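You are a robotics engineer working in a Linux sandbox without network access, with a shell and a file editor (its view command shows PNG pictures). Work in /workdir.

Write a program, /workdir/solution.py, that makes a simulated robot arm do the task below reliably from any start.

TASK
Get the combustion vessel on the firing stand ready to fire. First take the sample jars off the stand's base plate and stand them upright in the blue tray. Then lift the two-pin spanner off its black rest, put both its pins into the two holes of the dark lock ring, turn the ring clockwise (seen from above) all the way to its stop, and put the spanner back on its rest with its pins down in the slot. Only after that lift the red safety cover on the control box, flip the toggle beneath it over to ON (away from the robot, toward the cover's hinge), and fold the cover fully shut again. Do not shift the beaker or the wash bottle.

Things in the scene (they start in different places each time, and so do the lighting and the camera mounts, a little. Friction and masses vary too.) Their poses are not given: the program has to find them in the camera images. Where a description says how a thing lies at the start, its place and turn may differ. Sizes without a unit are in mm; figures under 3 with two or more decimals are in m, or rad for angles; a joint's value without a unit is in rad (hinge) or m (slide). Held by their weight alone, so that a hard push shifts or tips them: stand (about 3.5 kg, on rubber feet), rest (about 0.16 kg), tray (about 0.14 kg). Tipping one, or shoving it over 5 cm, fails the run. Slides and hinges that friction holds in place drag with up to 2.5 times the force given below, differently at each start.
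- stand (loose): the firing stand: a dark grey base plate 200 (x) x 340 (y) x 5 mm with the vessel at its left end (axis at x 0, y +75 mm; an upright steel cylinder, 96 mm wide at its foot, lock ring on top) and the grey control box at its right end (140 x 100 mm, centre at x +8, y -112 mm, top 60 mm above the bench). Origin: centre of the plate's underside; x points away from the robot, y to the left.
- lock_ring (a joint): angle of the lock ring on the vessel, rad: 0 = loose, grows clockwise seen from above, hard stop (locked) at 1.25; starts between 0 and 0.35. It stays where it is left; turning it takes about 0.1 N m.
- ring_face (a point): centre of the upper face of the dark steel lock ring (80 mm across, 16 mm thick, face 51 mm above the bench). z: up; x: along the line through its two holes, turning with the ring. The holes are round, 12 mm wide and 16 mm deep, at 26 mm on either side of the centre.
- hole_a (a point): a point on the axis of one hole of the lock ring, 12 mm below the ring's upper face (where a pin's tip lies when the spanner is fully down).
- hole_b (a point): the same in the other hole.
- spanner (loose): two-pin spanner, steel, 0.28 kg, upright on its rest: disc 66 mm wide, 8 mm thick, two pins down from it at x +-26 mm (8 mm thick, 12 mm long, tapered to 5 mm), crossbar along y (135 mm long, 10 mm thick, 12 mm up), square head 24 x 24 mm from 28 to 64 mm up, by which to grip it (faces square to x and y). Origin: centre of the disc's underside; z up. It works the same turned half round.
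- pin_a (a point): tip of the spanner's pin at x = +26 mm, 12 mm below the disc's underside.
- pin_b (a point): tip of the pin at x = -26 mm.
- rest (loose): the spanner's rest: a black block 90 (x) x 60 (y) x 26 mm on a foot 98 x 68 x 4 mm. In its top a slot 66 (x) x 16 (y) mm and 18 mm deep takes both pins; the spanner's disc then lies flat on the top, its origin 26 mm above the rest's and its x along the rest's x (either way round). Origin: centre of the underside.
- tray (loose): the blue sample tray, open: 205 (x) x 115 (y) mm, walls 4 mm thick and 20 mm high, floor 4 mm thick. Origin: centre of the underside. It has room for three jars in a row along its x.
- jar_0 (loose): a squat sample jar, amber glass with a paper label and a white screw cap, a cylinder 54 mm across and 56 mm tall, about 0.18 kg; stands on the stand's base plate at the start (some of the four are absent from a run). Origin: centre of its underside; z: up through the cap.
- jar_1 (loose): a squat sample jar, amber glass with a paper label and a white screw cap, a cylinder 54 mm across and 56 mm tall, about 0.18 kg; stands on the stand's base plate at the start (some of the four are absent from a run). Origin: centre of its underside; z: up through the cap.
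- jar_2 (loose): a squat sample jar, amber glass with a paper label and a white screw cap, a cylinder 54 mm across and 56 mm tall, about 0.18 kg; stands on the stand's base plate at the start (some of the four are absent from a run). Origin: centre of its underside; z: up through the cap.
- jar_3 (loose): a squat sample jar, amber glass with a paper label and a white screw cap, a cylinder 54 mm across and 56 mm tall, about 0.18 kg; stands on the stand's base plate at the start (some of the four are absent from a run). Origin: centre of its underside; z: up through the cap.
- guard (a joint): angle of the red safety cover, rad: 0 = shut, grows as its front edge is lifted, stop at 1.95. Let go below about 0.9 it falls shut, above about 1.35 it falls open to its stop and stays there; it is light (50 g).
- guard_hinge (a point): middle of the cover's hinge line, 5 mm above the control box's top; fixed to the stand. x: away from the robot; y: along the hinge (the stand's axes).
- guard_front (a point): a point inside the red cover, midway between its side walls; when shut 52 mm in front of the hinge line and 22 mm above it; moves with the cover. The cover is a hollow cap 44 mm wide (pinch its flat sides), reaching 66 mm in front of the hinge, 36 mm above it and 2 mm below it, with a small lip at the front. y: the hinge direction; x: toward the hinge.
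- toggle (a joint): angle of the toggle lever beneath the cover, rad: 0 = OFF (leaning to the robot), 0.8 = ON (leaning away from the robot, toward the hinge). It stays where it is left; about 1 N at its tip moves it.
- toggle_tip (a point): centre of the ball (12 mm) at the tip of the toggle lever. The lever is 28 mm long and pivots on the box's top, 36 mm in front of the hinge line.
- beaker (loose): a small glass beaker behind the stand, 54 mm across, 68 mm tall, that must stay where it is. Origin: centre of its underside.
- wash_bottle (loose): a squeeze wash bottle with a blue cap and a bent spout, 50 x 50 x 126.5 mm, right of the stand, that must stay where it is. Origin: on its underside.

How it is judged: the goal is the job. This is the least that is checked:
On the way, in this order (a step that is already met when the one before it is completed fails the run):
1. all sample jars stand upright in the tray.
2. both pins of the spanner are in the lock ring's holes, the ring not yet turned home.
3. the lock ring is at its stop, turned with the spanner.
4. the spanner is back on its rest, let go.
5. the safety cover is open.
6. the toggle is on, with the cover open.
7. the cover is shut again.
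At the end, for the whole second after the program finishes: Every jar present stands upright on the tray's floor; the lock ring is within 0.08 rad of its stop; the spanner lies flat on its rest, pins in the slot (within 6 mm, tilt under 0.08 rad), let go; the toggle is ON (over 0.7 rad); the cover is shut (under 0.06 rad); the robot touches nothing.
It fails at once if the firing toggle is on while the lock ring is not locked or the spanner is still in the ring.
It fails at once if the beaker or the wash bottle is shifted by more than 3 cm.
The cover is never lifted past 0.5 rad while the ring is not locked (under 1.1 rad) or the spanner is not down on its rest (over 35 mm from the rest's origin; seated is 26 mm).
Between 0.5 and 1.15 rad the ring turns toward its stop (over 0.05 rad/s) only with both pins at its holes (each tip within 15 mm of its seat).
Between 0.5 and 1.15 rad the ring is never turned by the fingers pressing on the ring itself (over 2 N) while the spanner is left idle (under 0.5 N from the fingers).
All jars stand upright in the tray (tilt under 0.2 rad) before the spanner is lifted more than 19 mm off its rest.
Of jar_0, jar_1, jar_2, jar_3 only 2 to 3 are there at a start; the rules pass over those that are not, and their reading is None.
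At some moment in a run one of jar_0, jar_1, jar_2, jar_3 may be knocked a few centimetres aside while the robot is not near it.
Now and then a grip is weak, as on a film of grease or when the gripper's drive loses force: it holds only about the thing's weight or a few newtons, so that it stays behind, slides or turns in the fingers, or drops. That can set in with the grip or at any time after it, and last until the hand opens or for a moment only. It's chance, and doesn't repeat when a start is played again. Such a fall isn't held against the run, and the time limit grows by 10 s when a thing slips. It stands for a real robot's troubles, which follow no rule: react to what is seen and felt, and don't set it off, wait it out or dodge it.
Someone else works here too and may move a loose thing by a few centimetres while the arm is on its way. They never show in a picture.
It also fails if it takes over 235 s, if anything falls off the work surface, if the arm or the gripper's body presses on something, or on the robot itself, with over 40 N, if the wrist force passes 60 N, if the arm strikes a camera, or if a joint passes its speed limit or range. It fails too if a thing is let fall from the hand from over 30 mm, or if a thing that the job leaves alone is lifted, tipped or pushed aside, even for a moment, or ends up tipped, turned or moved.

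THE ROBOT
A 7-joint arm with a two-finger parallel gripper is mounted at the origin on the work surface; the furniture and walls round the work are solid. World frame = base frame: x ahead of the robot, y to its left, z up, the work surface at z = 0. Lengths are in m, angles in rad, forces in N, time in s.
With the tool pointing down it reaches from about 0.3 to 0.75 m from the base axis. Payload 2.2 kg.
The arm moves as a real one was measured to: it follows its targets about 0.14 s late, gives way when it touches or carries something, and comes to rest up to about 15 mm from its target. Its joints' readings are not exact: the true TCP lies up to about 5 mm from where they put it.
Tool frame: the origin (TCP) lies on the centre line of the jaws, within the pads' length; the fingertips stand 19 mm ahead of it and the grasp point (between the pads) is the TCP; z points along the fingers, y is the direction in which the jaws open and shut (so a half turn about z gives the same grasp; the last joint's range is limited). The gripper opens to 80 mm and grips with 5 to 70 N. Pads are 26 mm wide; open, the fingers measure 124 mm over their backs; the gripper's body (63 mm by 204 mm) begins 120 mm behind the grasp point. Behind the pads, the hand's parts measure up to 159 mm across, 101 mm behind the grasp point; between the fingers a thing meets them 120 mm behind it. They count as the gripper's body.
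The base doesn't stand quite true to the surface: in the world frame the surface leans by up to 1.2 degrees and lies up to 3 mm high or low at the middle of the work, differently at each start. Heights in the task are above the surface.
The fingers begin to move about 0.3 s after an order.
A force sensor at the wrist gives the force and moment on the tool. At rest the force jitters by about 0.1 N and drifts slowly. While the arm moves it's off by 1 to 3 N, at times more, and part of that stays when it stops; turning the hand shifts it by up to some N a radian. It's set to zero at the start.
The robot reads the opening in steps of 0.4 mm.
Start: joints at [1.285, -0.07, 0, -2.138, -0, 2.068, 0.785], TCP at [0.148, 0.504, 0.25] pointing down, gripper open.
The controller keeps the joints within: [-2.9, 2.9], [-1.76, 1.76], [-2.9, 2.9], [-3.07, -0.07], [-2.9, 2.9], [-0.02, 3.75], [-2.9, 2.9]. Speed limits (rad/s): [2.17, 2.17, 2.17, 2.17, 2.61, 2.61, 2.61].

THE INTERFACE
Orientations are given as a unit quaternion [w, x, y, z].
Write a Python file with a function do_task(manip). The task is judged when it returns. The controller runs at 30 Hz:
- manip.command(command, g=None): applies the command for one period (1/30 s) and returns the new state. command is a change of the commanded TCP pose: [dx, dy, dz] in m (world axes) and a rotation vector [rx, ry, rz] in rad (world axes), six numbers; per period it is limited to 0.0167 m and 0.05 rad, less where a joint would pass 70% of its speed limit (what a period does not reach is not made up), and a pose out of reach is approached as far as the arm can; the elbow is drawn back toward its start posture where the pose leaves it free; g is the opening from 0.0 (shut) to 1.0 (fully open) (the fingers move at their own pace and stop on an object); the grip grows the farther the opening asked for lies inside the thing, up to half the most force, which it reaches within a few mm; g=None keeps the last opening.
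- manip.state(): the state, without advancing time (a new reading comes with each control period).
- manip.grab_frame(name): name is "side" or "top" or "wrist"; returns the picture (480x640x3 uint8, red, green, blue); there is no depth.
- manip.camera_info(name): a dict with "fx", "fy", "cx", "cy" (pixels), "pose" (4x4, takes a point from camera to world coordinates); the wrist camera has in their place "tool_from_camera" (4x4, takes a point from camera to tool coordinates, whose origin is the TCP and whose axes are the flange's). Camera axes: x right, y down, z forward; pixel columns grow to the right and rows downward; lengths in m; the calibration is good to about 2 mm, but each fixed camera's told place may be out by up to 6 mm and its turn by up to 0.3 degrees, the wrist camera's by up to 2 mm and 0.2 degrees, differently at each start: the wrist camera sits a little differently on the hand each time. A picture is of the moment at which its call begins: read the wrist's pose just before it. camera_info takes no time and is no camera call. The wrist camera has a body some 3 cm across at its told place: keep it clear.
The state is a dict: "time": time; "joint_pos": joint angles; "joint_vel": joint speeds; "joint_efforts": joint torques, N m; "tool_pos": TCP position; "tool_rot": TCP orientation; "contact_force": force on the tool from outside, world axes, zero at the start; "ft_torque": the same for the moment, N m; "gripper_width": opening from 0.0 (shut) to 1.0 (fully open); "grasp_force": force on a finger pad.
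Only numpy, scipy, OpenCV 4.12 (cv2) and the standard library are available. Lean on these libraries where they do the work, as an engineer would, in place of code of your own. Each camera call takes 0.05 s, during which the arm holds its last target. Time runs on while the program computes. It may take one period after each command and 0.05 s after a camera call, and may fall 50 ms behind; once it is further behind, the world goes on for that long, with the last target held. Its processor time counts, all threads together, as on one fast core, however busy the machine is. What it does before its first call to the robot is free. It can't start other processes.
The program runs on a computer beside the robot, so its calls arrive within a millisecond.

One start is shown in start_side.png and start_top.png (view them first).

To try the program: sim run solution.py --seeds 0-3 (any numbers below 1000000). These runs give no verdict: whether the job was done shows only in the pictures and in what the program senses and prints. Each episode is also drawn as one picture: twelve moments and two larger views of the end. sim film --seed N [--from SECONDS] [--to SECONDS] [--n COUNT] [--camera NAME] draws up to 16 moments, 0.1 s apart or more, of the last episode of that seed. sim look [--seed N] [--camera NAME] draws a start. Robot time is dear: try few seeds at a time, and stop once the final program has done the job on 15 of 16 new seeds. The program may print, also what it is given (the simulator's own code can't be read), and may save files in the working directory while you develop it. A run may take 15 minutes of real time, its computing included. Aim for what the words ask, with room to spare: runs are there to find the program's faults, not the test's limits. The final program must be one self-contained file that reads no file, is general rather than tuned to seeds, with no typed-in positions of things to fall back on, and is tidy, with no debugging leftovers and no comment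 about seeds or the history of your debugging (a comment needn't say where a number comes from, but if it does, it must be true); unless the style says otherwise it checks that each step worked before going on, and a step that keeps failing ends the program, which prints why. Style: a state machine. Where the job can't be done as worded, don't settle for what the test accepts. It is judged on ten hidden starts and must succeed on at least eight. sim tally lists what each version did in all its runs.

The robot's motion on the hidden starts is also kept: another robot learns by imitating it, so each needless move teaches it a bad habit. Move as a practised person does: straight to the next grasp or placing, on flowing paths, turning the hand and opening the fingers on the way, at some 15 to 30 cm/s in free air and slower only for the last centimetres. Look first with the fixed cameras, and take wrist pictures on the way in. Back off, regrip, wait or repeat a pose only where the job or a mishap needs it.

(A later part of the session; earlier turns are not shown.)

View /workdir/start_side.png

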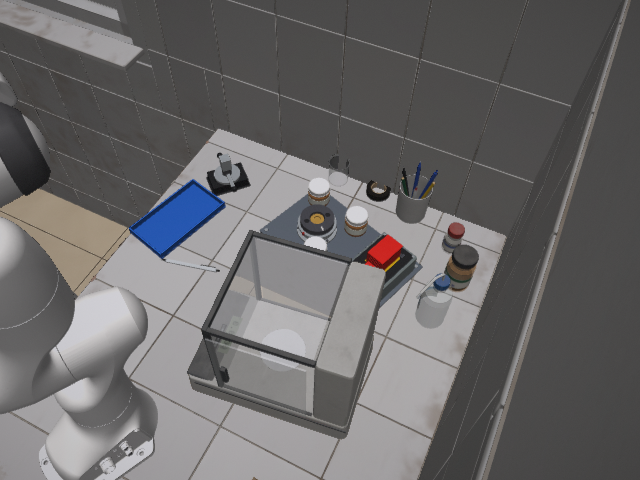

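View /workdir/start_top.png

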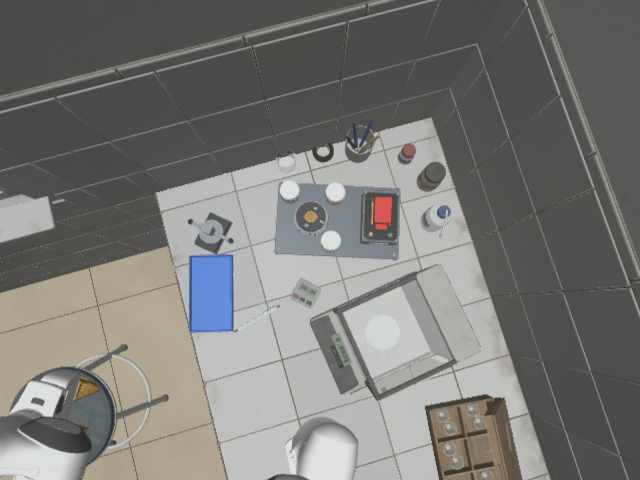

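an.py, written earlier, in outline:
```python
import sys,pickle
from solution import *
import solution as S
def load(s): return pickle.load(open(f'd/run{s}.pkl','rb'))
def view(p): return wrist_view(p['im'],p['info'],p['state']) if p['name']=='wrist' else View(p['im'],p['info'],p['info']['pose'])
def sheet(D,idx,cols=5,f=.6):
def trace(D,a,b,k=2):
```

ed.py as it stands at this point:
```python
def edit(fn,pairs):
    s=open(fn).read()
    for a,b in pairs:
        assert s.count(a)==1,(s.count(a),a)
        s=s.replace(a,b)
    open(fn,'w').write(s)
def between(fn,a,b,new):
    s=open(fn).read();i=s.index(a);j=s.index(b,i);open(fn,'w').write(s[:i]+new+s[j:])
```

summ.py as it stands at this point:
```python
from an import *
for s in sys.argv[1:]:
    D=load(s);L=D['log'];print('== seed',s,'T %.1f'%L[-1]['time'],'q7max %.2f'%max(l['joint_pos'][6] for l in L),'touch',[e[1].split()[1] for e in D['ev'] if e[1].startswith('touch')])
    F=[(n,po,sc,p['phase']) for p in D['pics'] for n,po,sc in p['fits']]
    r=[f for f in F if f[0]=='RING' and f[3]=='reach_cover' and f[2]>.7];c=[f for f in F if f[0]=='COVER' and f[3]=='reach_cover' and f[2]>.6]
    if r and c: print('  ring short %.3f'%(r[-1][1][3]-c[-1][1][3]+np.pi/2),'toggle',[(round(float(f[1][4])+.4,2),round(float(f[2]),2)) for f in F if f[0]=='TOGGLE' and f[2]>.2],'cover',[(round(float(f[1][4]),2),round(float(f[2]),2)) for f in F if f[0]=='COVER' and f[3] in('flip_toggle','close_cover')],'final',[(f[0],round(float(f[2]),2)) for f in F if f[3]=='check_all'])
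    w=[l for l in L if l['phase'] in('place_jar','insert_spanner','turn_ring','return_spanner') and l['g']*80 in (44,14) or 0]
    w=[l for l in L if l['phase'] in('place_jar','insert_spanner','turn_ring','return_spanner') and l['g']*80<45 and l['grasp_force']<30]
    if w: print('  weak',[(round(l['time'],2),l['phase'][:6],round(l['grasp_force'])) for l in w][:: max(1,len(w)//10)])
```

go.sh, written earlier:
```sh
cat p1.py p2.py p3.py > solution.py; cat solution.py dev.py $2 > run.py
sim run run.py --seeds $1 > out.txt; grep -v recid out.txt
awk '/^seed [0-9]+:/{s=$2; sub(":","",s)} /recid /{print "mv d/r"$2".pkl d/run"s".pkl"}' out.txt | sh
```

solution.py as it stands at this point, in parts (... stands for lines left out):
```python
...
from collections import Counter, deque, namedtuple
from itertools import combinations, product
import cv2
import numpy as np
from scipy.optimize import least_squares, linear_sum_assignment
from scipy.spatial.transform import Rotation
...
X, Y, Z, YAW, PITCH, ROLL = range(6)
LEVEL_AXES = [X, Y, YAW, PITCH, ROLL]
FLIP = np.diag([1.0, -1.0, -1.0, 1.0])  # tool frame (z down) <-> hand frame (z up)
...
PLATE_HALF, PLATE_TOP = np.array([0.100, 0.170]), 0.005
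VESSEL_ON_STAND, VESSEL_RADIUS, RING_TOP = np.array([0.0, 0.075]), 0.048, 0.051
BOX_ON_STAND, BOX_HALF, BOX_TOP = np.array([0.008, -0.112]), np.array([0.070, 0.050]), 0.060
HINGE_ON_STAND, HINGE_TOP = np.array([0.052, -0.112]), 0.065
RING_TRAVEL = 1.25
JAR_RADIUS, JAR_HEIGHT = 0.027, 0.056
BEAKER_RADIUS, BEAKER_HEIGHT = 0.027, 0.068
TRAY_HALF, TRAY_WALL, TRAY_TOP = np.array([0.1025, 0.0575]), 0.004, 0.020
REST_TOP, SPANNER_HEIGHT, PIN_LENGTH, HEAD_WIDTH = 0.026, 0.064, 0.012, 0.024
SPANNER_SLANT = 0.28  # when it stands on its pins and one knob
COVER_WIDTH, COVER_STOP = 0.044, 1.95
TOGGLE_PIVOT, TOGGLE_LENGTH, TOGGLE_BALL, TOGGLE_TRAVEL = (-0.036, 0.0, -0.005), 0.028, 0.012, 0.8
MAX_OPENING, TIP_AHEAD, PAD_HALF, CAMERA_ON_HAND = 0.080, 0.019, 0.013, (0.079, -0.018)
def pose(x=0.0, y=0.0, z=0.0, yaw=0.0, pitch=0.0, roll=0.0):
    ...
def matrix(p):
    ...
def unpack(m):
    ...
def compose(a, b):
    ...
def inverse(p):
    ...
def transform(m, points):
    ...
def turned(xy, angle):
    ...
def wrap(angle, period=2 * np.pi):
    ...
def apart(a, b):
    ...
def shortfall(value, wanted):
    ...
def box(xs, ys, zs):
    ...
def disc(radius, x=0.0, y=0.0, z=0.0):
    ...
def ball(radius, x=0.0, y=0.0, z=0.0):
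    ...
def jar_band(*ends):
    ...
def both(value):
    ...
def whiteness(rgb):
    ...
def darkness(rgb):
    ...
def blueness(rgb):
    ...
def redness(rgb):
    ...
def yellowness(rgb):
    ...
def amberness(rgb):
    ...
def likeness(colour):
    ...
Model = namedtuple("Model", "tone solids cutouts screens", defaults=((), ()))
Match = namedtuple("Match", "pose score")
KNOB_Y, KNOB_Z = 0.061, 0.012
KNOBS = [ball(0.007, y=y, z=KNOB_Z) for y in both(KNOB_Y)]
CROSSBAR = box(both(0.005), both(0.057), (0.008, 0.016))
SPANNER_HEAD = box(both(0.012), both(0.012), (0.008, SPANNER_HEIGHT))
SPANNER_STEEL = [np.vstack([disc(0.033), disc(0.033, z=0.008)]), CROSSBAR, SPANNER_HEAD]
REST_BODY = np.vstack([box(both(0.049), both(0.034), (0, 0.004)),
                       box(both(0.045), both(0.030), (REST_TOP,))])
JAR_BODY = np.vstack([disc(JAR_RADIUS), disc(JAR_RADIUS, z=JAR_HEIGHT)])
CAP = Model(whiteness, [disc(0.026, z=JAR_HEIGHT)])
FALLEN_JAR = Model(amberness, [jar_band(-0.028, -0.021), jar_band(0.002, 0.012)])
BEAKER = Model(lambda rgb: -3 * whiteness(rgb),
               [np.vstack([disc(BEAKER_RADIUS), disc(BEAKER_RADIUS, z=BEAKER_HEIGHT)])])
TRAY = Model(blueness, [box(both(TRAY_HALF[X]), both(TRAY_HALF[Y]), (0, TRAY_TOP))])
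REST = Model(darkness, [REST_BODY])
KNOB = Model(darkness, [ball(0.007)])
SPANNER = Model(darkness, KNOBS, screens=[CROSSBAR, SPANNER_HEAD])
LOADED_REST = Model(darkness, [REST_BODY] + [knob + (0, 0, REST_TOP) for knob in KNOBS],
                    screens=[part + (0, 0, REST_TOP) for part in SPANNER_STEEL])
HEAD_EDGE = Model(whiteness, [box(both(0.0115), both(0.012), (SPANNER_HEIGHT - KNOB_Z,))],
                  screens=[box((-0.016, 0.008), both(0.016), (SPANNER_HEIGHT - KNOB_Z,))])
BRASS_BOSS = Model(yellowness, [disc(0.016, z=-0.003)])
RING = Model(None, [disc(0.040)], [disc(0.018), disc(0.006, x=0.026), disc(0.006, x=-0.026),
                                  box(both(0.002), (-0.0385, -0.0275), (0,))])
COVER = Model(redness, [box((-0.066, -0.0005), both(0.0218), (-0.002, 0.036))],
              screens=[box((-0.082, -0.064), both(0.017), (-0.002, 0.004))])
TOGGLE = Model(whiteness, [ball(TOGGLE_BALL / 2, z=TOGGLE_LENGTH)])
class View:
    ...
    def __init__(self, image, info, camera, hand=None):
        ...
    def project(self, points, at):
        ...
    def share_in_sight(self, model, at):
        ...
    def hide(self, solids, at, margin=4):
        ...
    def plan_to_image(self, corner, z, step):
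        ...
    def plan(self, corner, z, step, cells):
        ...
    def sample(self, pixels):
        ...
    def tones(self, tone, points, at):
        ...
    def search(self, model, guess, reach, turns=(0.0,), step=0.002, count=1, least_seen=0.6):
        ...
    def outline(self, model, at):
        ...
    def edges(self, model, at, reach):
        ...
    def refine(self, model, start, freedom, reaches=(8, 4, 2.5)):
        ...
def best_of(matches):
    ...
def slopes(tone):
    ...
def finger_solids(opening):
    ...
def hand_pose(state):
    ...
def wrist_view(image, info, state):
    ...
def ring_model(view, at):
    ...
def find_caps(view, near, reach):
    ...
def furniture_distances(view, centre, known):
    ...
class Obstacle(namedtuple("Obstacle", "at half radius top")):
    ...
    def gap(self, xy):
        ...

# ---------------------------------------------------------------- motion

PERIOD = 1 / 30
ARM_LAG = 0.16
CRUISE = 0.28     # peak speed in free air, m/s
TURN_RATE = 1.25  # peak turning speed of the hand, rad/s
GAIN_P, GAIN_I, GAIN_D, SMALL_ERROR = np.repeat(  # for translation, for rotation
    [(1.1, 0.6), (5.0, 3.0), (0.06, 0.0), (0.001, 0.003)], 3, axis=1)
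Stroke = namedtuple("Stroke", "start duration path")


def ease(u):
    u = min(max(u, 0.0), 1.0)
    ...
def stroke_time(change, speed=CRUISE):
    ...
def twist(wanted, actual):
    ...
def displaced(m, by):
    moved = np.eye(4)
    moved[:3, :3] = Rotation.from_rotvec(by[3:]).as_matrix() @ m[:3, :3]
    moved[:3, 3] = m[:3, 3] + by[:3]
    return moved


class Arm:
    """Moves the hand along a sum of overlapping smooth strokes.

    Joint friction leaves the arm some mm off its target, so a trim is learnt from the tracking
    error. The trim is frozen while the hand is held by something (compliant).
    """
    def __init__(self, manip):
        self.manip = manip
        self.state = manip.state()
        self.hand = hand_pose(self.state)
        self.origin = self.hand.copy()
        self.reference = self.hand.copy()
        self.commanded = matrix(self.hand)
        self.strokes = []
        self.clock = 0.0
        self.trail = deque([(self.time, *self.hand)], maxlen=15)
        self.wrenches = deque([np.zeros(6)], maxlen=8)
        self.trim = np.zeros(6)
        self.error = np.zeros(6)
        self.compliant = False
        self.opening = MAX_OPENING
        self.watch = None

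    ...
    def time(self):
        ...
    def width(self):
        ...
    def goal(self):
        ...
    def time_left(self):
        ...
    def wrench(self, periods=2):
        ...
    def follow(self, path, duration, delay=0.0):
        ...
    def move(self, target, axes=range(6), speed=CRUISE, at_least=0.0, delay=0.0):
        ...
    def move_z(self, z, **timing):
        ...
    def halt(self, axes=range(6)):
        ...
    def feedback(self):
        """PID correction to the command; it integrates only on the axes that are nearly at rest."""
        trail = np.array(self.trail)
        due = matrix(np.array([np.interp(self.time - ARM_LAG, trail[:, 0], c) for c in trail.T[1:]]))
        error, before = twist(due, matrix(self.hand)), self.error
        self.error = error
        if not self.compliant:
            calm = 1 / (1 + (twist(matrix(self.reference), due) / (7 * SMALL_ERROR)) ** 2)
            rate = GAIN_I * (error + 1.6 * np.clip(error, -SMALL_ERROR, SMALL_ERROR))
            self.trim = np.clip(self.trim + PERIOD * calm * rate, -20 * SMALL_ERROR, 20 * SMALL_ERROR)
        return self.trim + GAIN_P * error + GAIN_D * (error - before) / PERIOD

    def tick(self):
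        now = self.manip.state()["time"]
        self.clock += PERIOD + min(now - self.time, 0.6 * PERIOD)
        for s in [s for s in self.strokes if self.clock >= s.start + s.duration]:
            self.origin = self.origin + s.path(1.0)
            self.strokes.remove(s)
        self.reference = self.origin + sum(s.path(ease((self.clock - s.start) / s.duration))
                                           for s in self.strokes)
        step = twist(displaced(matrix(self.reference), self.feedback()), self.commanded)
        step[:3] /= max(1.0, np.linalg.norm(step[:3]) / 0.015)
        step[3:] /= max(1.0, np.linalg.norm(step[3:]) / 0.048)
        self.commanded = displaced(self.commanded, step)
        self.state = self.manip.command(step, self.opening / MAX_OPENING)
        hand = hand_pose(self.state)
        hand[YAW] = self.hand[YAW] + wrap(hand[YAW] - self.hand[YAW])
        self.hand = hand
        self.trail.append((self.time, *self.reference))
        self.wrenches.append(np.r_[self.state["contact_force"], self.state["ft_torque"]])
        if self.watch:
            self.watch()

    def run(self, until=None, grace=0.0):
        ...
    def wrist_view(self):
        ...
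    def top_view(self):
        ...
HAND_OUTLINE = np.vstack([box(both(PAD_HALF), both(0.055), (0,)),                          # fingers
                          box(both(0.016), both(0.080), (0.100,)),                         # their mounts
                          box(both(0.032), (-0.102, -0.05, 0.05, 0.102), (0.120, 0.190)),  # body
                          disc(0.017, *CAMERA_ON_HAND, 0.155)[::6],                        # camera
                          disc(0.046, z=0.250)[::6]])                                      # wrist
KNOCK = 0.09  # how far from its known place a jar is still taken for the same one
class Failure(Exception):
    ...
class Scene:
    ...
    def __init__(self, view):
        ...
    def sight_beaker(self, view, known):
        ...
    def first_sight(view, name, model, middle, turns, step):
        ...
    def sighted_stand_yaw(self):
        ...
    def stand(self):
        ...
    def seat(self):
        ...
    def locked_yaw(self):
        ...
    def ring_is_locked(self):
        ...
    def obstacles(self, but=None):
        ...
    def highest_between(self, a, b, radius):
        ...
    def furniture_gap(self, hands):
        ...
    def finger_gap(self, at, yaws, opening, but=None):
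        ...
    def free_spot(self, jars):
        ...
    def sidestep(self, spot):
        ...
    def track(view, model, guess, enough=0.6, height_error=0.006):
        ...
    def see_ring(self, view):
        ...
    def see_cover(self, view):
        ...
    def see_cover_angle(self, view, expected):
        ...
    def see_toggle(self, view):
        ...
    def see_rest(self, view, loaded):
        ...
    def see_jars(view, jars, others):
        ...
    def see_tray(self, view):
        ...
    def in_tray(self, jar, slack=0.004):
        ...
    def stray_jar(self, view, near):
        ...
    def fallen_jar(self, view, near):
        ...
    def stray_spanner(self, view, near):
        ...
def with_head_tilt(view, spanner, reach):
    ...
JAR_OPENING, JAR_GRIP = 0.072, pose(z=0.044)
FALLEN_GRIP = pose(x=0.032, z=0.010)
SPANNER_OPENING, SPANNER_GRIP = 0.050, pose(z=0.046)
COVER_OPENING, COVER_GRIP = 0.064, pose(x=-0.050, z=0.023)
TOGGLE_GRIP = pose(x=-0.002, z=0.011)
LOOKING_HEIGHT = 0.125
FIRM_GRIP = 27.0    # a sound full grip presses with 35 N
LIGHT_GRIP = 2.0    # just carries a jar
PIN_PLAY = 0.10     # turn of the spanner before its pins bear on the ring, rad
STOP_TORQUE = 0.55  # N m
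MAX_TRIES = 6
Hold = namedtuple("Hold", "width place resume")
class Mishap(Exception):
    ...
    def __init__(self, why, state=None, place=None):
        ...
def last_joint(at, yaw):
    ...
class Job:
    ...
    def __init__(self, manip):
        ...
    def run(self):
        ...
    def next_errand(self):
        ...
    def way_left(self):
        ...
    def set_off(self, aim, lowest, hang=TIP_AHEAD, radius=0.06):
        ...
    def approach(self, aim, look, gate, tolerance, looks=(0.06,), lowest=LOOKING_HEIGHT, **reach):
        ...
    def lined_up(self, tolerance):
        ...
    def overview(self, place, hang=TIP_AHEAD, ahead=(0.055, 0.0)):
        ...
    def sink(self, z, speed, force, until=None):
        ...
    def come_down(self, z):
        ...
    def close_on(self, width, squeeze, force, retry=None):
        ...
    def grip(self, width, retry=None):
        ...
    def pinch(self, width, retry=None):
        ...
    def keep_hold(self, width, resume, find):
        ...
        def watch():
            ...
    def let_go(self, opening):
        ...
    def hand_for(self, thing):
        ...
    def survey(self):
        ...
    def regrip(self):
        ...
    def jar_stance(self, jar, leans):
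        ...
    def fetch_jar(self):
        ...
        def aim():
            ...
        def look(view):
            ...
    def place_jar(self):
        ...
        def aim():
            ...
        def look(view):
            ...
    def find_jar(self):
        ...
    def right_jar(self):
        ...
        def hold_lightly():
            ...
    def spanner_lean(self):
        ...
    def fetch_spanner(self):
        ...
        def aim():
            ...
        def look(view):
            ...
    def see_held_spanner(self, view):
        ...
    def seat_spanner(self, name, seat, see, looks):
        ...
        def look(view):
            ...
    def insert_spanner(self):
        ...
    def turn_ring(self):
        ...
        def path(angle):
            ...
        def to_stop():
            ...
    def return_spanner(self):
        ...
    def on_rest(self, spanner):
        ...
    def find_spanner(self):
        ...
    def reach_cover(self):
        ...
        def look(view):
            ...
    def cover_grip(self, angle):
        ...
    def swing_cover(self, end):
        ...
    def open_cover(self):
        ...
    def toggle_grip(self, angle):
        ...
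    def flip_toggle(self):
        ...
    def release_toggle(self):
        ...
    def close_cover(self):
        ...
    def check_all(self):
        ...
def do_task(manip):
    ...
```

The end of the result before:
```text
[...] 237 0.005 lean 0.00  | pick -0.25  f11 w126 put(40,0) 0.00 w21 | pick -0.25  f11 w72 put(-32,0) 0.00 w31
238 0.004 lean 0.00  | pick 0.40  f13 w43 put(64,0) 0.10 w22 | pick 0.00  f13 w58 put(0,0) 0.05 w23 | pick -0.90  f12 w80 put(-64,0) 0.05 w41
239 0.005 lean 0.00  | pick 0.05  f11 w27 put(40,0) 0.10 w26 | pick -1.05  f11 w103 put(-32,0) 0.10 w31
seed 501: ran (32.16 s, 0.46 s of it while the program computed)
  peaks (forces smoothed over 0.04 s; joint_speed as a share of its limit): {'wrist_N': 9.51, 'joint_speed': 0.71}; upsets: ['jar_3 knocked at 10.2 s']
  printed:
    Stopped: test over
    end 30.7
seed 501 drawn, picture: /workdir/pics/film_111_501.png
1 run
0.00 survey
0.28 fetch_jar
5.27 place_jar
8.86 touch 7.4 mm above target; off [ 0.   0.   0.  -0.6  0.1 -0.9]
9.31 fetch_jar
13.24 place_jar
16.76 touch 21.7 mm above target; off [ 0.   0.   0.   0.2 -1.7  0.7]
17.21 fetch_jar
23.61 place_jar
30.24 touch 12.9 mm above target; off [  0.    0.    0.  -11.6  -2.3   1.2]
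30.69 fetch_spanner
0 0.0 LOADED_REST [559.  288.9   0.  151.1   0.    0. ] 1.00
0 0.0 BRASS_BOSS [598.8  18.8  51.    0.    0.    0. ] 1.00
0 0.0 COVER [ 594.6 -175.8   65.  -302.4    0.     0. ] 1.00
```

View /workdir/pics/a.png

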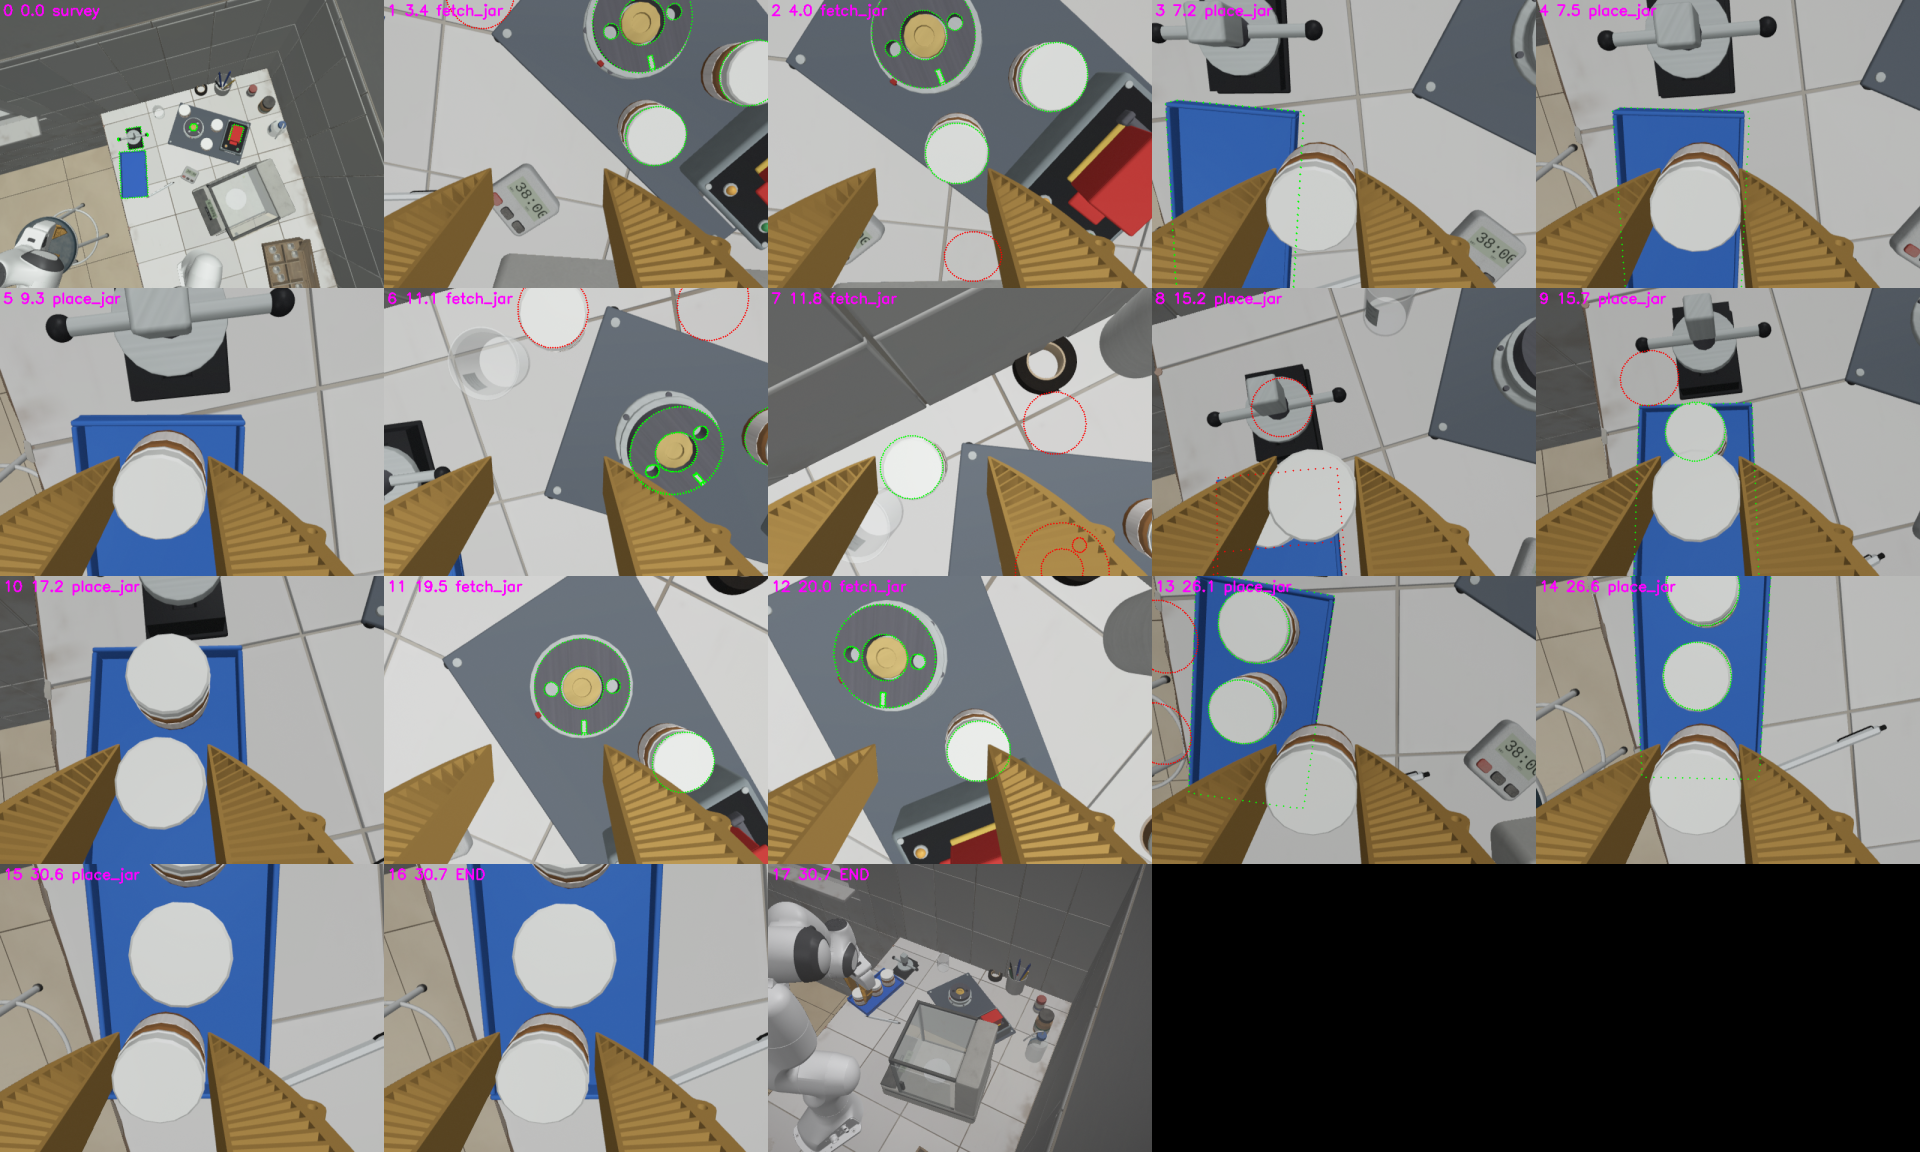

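```bash
cd /workdir && python3 -c "
from an import *
D=load(501);L=D['log'];np.set_printoptions(precision=2)
for l in [l for l in L if 13.2<l['time']<22][::6]:
    h=hand_pose(l);print('%.1f'%l['time'],(h*1e3).round(),((l['ref']-h)*1e3).round(),(l['trim']*1e3).round(),l['joint_pos'],'%.2f'%(np.abs(l['joint_vel'])/[2.17,2.17,2.17,2.17,2.61,2.61,2.61]).max())"
```

```text
13.2 [ 716.  121.   43. -299. -454.   -1.] [-2. -0.  1. -1.  4.  1.] [  5.   1.   6.  -4. -16.  -8.] [ 0.49  0.63 -0.31 -1.93 -0.25  2.91  1.59] 0.02
13.4 [ 716.  121.   43. -299. -454.   -1.] [-2. -0.  8. -1.  4.  1.] [  5.   1.   6.  -4. -16.  -8.] [ 0.49  0.63 -0.31 -1.93 -0.25  2.91  1.59] 0.00
13.6 [ 718.  121.   50. -301. -458.    1.] [-4. -1. 27.  1.  8. -1.] [  5.   1.   6.  -4. -16.  -8.] [ 0.49  0.61 -0.31 -1.93 -0.26  2.9   1.59] 0.09
13.8 [ 720.  121.   83. -311. -461.    2.] [-8.  1. 26. 14. 11. -2.] [  0.   1.   7.  -2. -10.  -3.] [ 0.49  0.55 -0.31 -1.93 -0.27  2.84  1.59] 0.18
14.0 [ 714.  123.  115. -305. -458.    4.] [-15.   5.  11.  22.   8.  -4.] [-3. -1.  7. -1. -0.  5.] [ 0.49  0.48 -0.31 -1.95 -0.27  2.79  1.58] 0.16
14.2 [ 698.  130.  126. -274. -451.   -4.] [-24.  11.   0.  19.   0.   4.] [-4. -1.  7. -1.  6.  7.] [ 0.5   0.42 -0.3  -2.   -0.3   2.78  1.57] 0.16
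14.4 [ 670.  147.  124. -231. -446.  -12.] [-34.  14.   2.  18.  -5.  12.] [-4. -1.  9.  6. -1.  5.] [ 0.54  0.36 -0.3  -2.09 -0.36  2.8   1.61] 0.25
14.6 [ 630.  167.  126. -191. -452.   -8.] [-40.  17.   1.  29.   0.   8.] [-4. -1. 13. 14. -5.  4.] [ 0.59  0.27 -0.31 -2.21 -0.46  2.84  1.7 ] 0.30
14.8 [ 582.  192.  127. -141. -452.   -4.] [-41.  18.  -1.  34.   0.   4.] [-4. -1. 12. 21. -6.  3.] [ 0.64  0.18 -0.32 -2.34 -0.59  2.86  1.81] 0.28
15.0 [ 532.  216.  125.  -91. -449.    1.] [-38.  18.   1.  37.  -4.  -1.] [-5. -2. 12. 24. -7.  2.] [ 0.68  0.08 -0.3  -2.45 -0.72  2.87  1.93] 0.23
15.2 [ 485.  241.  126.  -40. -451.   11.] [-32.  13.  -0.  31.  -2. -11.] [ -5.  -2.  13.  18. -11.   0.] [ 0.7   0.   -0.24 -2.54 -0.82  2.87  2.04] 0.19
15.5 [ 439.  263.  127.   10. -452.    7.] [-18.   8.  -1.  18.  -2.  -7.] [ -5.  -2.  11.  10. -16.  -1.] [ 0.7  -0.07 -0.17 -2.62 -0.89  2.85  2.13] 0.11
15.7 [ 417.  274.  124.   34. -451.    2.] [-12.   6.  -4.  11.  -3.  -2.] [ -5.  -3.  12.   4. -19.  -4.] [ 0.71 -0.1  -0.12 -2.66 -0.91  2.84  2.17] 0.12
16.0 [ 400.  279.  119.   52. -464.   -6.] [  0.   3. -18.  -2.  10.   6.] [ -3.  -4.  11.   5. -20.  -9.] [ 0.7  -0.11 -0.09 -2.68 -0.99  2.83  2.26] 0.21
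16.2 [ 396.  279.  103.   51. -468.   -1.] [  4.   5. -29.  -1.  14.   1.] [ 2. -0. 11. 11. -9. -7.] [ 0.69 -0.07 -0.08 -2.68 -1.1   2.87  2.37] 0.28
16.4 [ 399.  281.   74.   50. -453.   -4.] [  2.   3. -22.   0.  -1.   4.] [ 8.  6. 10. 12. -2. -5.] [ 0.67  0.03 -0.08 -2.63 -1.22  2.9   2.49] 0.26
16.6 [ 400.  286.   52.   51. -450.   -2.] [ 0. -2. -8. -1. -4.  2.] [ 9.  6.  9. 16. -5. -4.] [ 0.67  0.11 -0.09 -2.59 -1.35  2.92  2.62] 0.16
16.8 [ 402.  285.   45.   50. -456.    1.] [-2. -0. -8. -0.  2. -1.] [  8.   4.   7.  19. -10.  -4.] [ 0.67  0.14 -0.09 -2.57 -1.42  2.93  2.69] 0.14
17.0 [ 403.  285.   45.   47. -460.    4.] [-1. -1. -0.  3.  6. -4.] [  8.   4.   7.  19. -10.  -4.] [ 0.67  0.14 -0.09 -2.57 -1.44  2.93  2.7 ] 0.00
17.2 [ 403.  285.   45.   47. -461.    4.] [-1. -1. -1.  3.  6. -4.] [  8.   4.   7.  19. -10.  -4.] [ 0.67  0.14 -0.09 -2.57 -1.44  2.93  2.7 ] 0.01
17.4 [ 404.  286.   46.   46. -462.    6.] [-2. -1.  5.  4.  8. -6.] [  8.   4.   7.  19. -10.  -4.] [ 0.67  0.14 -0.09 -2.57 -1.43  2.93  2.7 ] 0.03
17.6 [ 408.  290.   53.   37. -450.   11.] [ -6.  -5.  26.  13.  -4. -11.] [  8.   4.   7.  19. -10.  -4.] [ 0.67  0.13 -0.09 -2.57 -1.33  2.93  2.61] 0.34
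17.8 [ 409.  290.   83.   45. -454.   14.] [ -5.  -9.  27.  14.   5. -14.] [ -1.  -4.   7.   9. -16.  -0.] [ 0.67  0.03 -0.08 -2.61 -1.16  2.91  2.43] 0.38
18.0 [ 407.  279.  116.   64. -457.    4.] [  4. -12.   9.  27.  23.  -4.] [ -5.  -6.   7.   0. -12.  -1.] [ 0.67 -0.09 -0.08 -2.67 -0.98  2.87  2.22] 0.38
18.2 [ 413.  261.  126.  106. -432.   -9.] [ 11. -17.  -1.  42.  27.   9.] [-6. -6.  5. -1. -9. -2.] [ 0.67 -0.13 -0.12 -2.7  -0.84  2.87  2.01] 0.46
18.4 [ 429.  233.  124.  165. -394.   -7.] [ 14. -23.   1.  64.  30.   7.] [-6. -6.  5.  6. -9. -2.] [ 0.67 -0.13 -0.21 -2.71 -0.68  2.91  1.72] 0.67
18.6 [ 449.  195.  124.  239. -357.   -8.] [ 17. -27.   1.  90.  44.   8.] [-6. -5.  8. 12. -9. -2.] [ 0.72 -0.14 -0.35 -2.72 -0.47  2.92  1.35] 0.71
18.8 [ 464.  159.  124.  322. -319.   -3.] [ 28. -38.   1. 119.  62.   3.] [-6. -5. 10. 14. -7. -1.] [ 0.81 -0.15 -0.52 -2.71 -0.26  2.89  0.99] 0.70
19.0 [ 483.  120.  130.  415. -273.   12.] [ 36. -47.  -5. 141.  75. -12.] [-5. -5.  9. 11. -5. -0.] [ 0.89 -0.14 -0.69 -2.64 -0.06  2.8   0.62] 0.71
19.2 [ 504.   76.  129.  521. -232.   24.] [ 40. -50.  -4. 148.  90. -24.] [-4. -6.  2.  3. -3.  1.] [ 0.92 -0.08 -0.81 -2.54  0.14  2.69  0.25] 0.64
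19.4 [ 533.   32.  128.  638. -173.   -3.] [ 34. -47.  -3. 131.  82.   3.] [-2. -6. -3. -4.  2.  2.] [ 0.85  0.05 -0.81 -2.4   0.25  2.57 -0.02] 0.43
19.7 [560. -17. 124. 749. -96. -18.] [ 27. -35.   1. 108.  49.  18.] [-0. -7. -5. -8. 10.  5.] [ 0.69  0.2  -0.74 -2.24  0.3   2.45 -0.23] 0.24
19.9 [577. -44. 124. 818. -57. -15.] [ 24. -31.  -1.  94.  38.  15.] [ 3. -8. -2. -9. 20.  9.] [ 0.58  0.27 -0.69 -2.14  0.3   2.37 -0.33] 0.22
20.1 [594. -67. 118. 874. -31. -10.] [ 15. -20. -13.  70.  28.  10.] [  9. -11.  -1. -14.  32.  17.] [ 0.47  0.34 -0.62 -2.04  0.3   2.33 -0.41] 0.16
20.3 [600. -75. 100. 905.  -8.  -2.] [ 10. -15. -12.  45.   8.   2.] [ 19. -20.  -1. -21.  44.  43.] [ 0.41  0.4  -0.56 -2.    0.3   2.33 -0.44] 0.15
20.5 [606. -80.  83. 923.   1.   3.] [  4. -10.   0.  27.  -1.  -3.] [ 20. -20.   0. -24.  44.  60.] [ 0.35  0.44 -0.51 -1.97  0.3   2.34 -0.46] 0.10
20.7 [607. -80.  80. 935.   3.   1.] [  3. -10.   4.  15.  -3.  -1.] [ 20. -20.   5. -23.  39.  60.] [ 0.32  0.45 -0.48 -1.97  0.28  2.35 -0.46] 0.06
20.9 [608. -80.  83. 942.  -0.  -1.] [ 2. -9.  1.  8.  0.  1.] [ 20. -20.   9. -20.  37.  60.] [ 0.3   0.44 -0.45 -1.97  0.26  2.35 -0.46] 0.07
21.1 [608. -80.  84. 941.  -2.  -1.] [ 2. -9. -1.  9.  2.  1.] [ 20. -20.  10. -21.  39.  60.] [ 0.27  0.43 -0.42 -1.97  0.24  2.35 -0.45] 0.07
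21.3 [608. -80.  83. 942.   1.   2.] [ 2. -9.  1.  8. -1. -2.] [ 20. -20.   9. -22.  39.  60.] [ 0.24  0.43 -0.39 -1.97  0.22  2.35 -0.43] 0.07
21.5 [608. -80.  84. 942.  -0.   0.] [ 2. -9. -0.  8.  0. -0.] [ 20. -20.  11. -23.  37.  60.] [ 0.21  0.42 -0.36 -1.97  0.21  2.35 -0.42] 0.06
21.7 [609. -80.  84. 942.  -1.  -0.] [ 1. -9. -1.  8.  1.  0.] [ 20. -20.   9. -24.  38.  60.] [ 0.19  0.42 -0.34 -1.97  0.19  2.35 -0.41] 0.06
21.9 [609. -80.  83. 942.   0.   1.] [ 2. -9.  1.  8. -0. -1.] [ 20. -20.   9. -24.  38.  60.] [ 0.17  0.42 -0.31 -1.97  0.18  2.36 -0.4 ] 0.05
```

```bash
cd /workdir && cat > e24.py <<'EOF'
from ed import *
edit('p2.py',[('''        self.clock += PERIOD + min(now - self.time, 0.6 * PERIOD)
''','''        load = np.max(np.abs(self.state["joint_vel"]) / JOINT_SPEED_LIMITS)
        self.pace += 0.3 * (np.interp(load, (0.48, 0.66), (1.0, 0.5)) - self.pace)
        self.clock += self.pace * (PERIOD + min(now - self.time, 0.6 * PERIOD))
'''),
('''        self.clock = 0.0
''','''        self.clock, self.pace = 0.0, 1.0
'''),
('-20 * SMALL_ERROR, 20 * SMALL_ERROR','-45 * SMALL_ERROR, 45 * SMALL_ERROR'),
('GAIN_P, GAIN_I, GAIN_D, SMALL','JOINT_SPEED_LIMITS = np.repeat([2.17, 2.61], [4, 3])\nGAIN_P, GAIN_I, GAIN_D, SMALL'),
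('''held by something (compliant).
''','''held by something (compliant). The strokes' clock
    slows down before a joint gets so fast that the controller would cut a command short.
''')])
EOF
python3 e24.py; sh go.sh 501;python3 summ.py 501; python3 an.py 501 | grep -v -e '\]$' -e '\] [01]\.' ; python3 -c "
from an import *
L=load(501)['log'];print(np.abs([l['trim'] for l in L]).max(0))"; awk 'length>110' solution.py;  md5sum solution.py
```

View /workdir/pics/b.png

```text
seed 501: ran (54.82 s, 0.23 s of it while the program computed)
  peaks (forces smoothed over 0.04 s; joint_speed as a share of its limit): {'wrist_N': 9.04, 'joint_speed': 0.66}; upsets: ['jar_3 knocked at 10.2 s']
  printed:
    53.2 s: ready to fire
    end 53.4
seed 501 drawn, picture: /workdir/pics/film_112_501.png
1 run
== seed 501 T 53.2 q7max 2.75 touch ['4.7', '21.8', '12.9', '12.8', '12.0']
  ring short -0.000 toggle [(0.84, 0.67)] cover [(1.96, 0.97), (0.09, 0.99)] final [('TRAY', 1.0), ('CAP', 1.0), ('CAP', 0.96), ('CAP', 0.96), ('CAP', 0.58), ('CAP', 0.54), ('CAP', 0.46), ('CAP', 0.42), ('CAP', 0.54), ('LOADED_REST', 1.0)]
0.00 survey
0.22 fetch_jar
5.15 place_jar
9.23 fetch_jar
13.17 place_jar
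17.05 fetch_jar
21.38 place_jar
26.17 fetch_spanner
29.25 insert_spanner
32.77 turn_ring
34.97 return_spanner
39.63 reach_cover
42.68 open_cover
45.98 flip_toggle
48.27 release_toggle
48.95 close_cover
53.30 check_all
[0.0118 0.0074 0.0172 0.0247 0.0282 0.0216]
c829109581dfc9640e06de47c8c82131  solution.py
```

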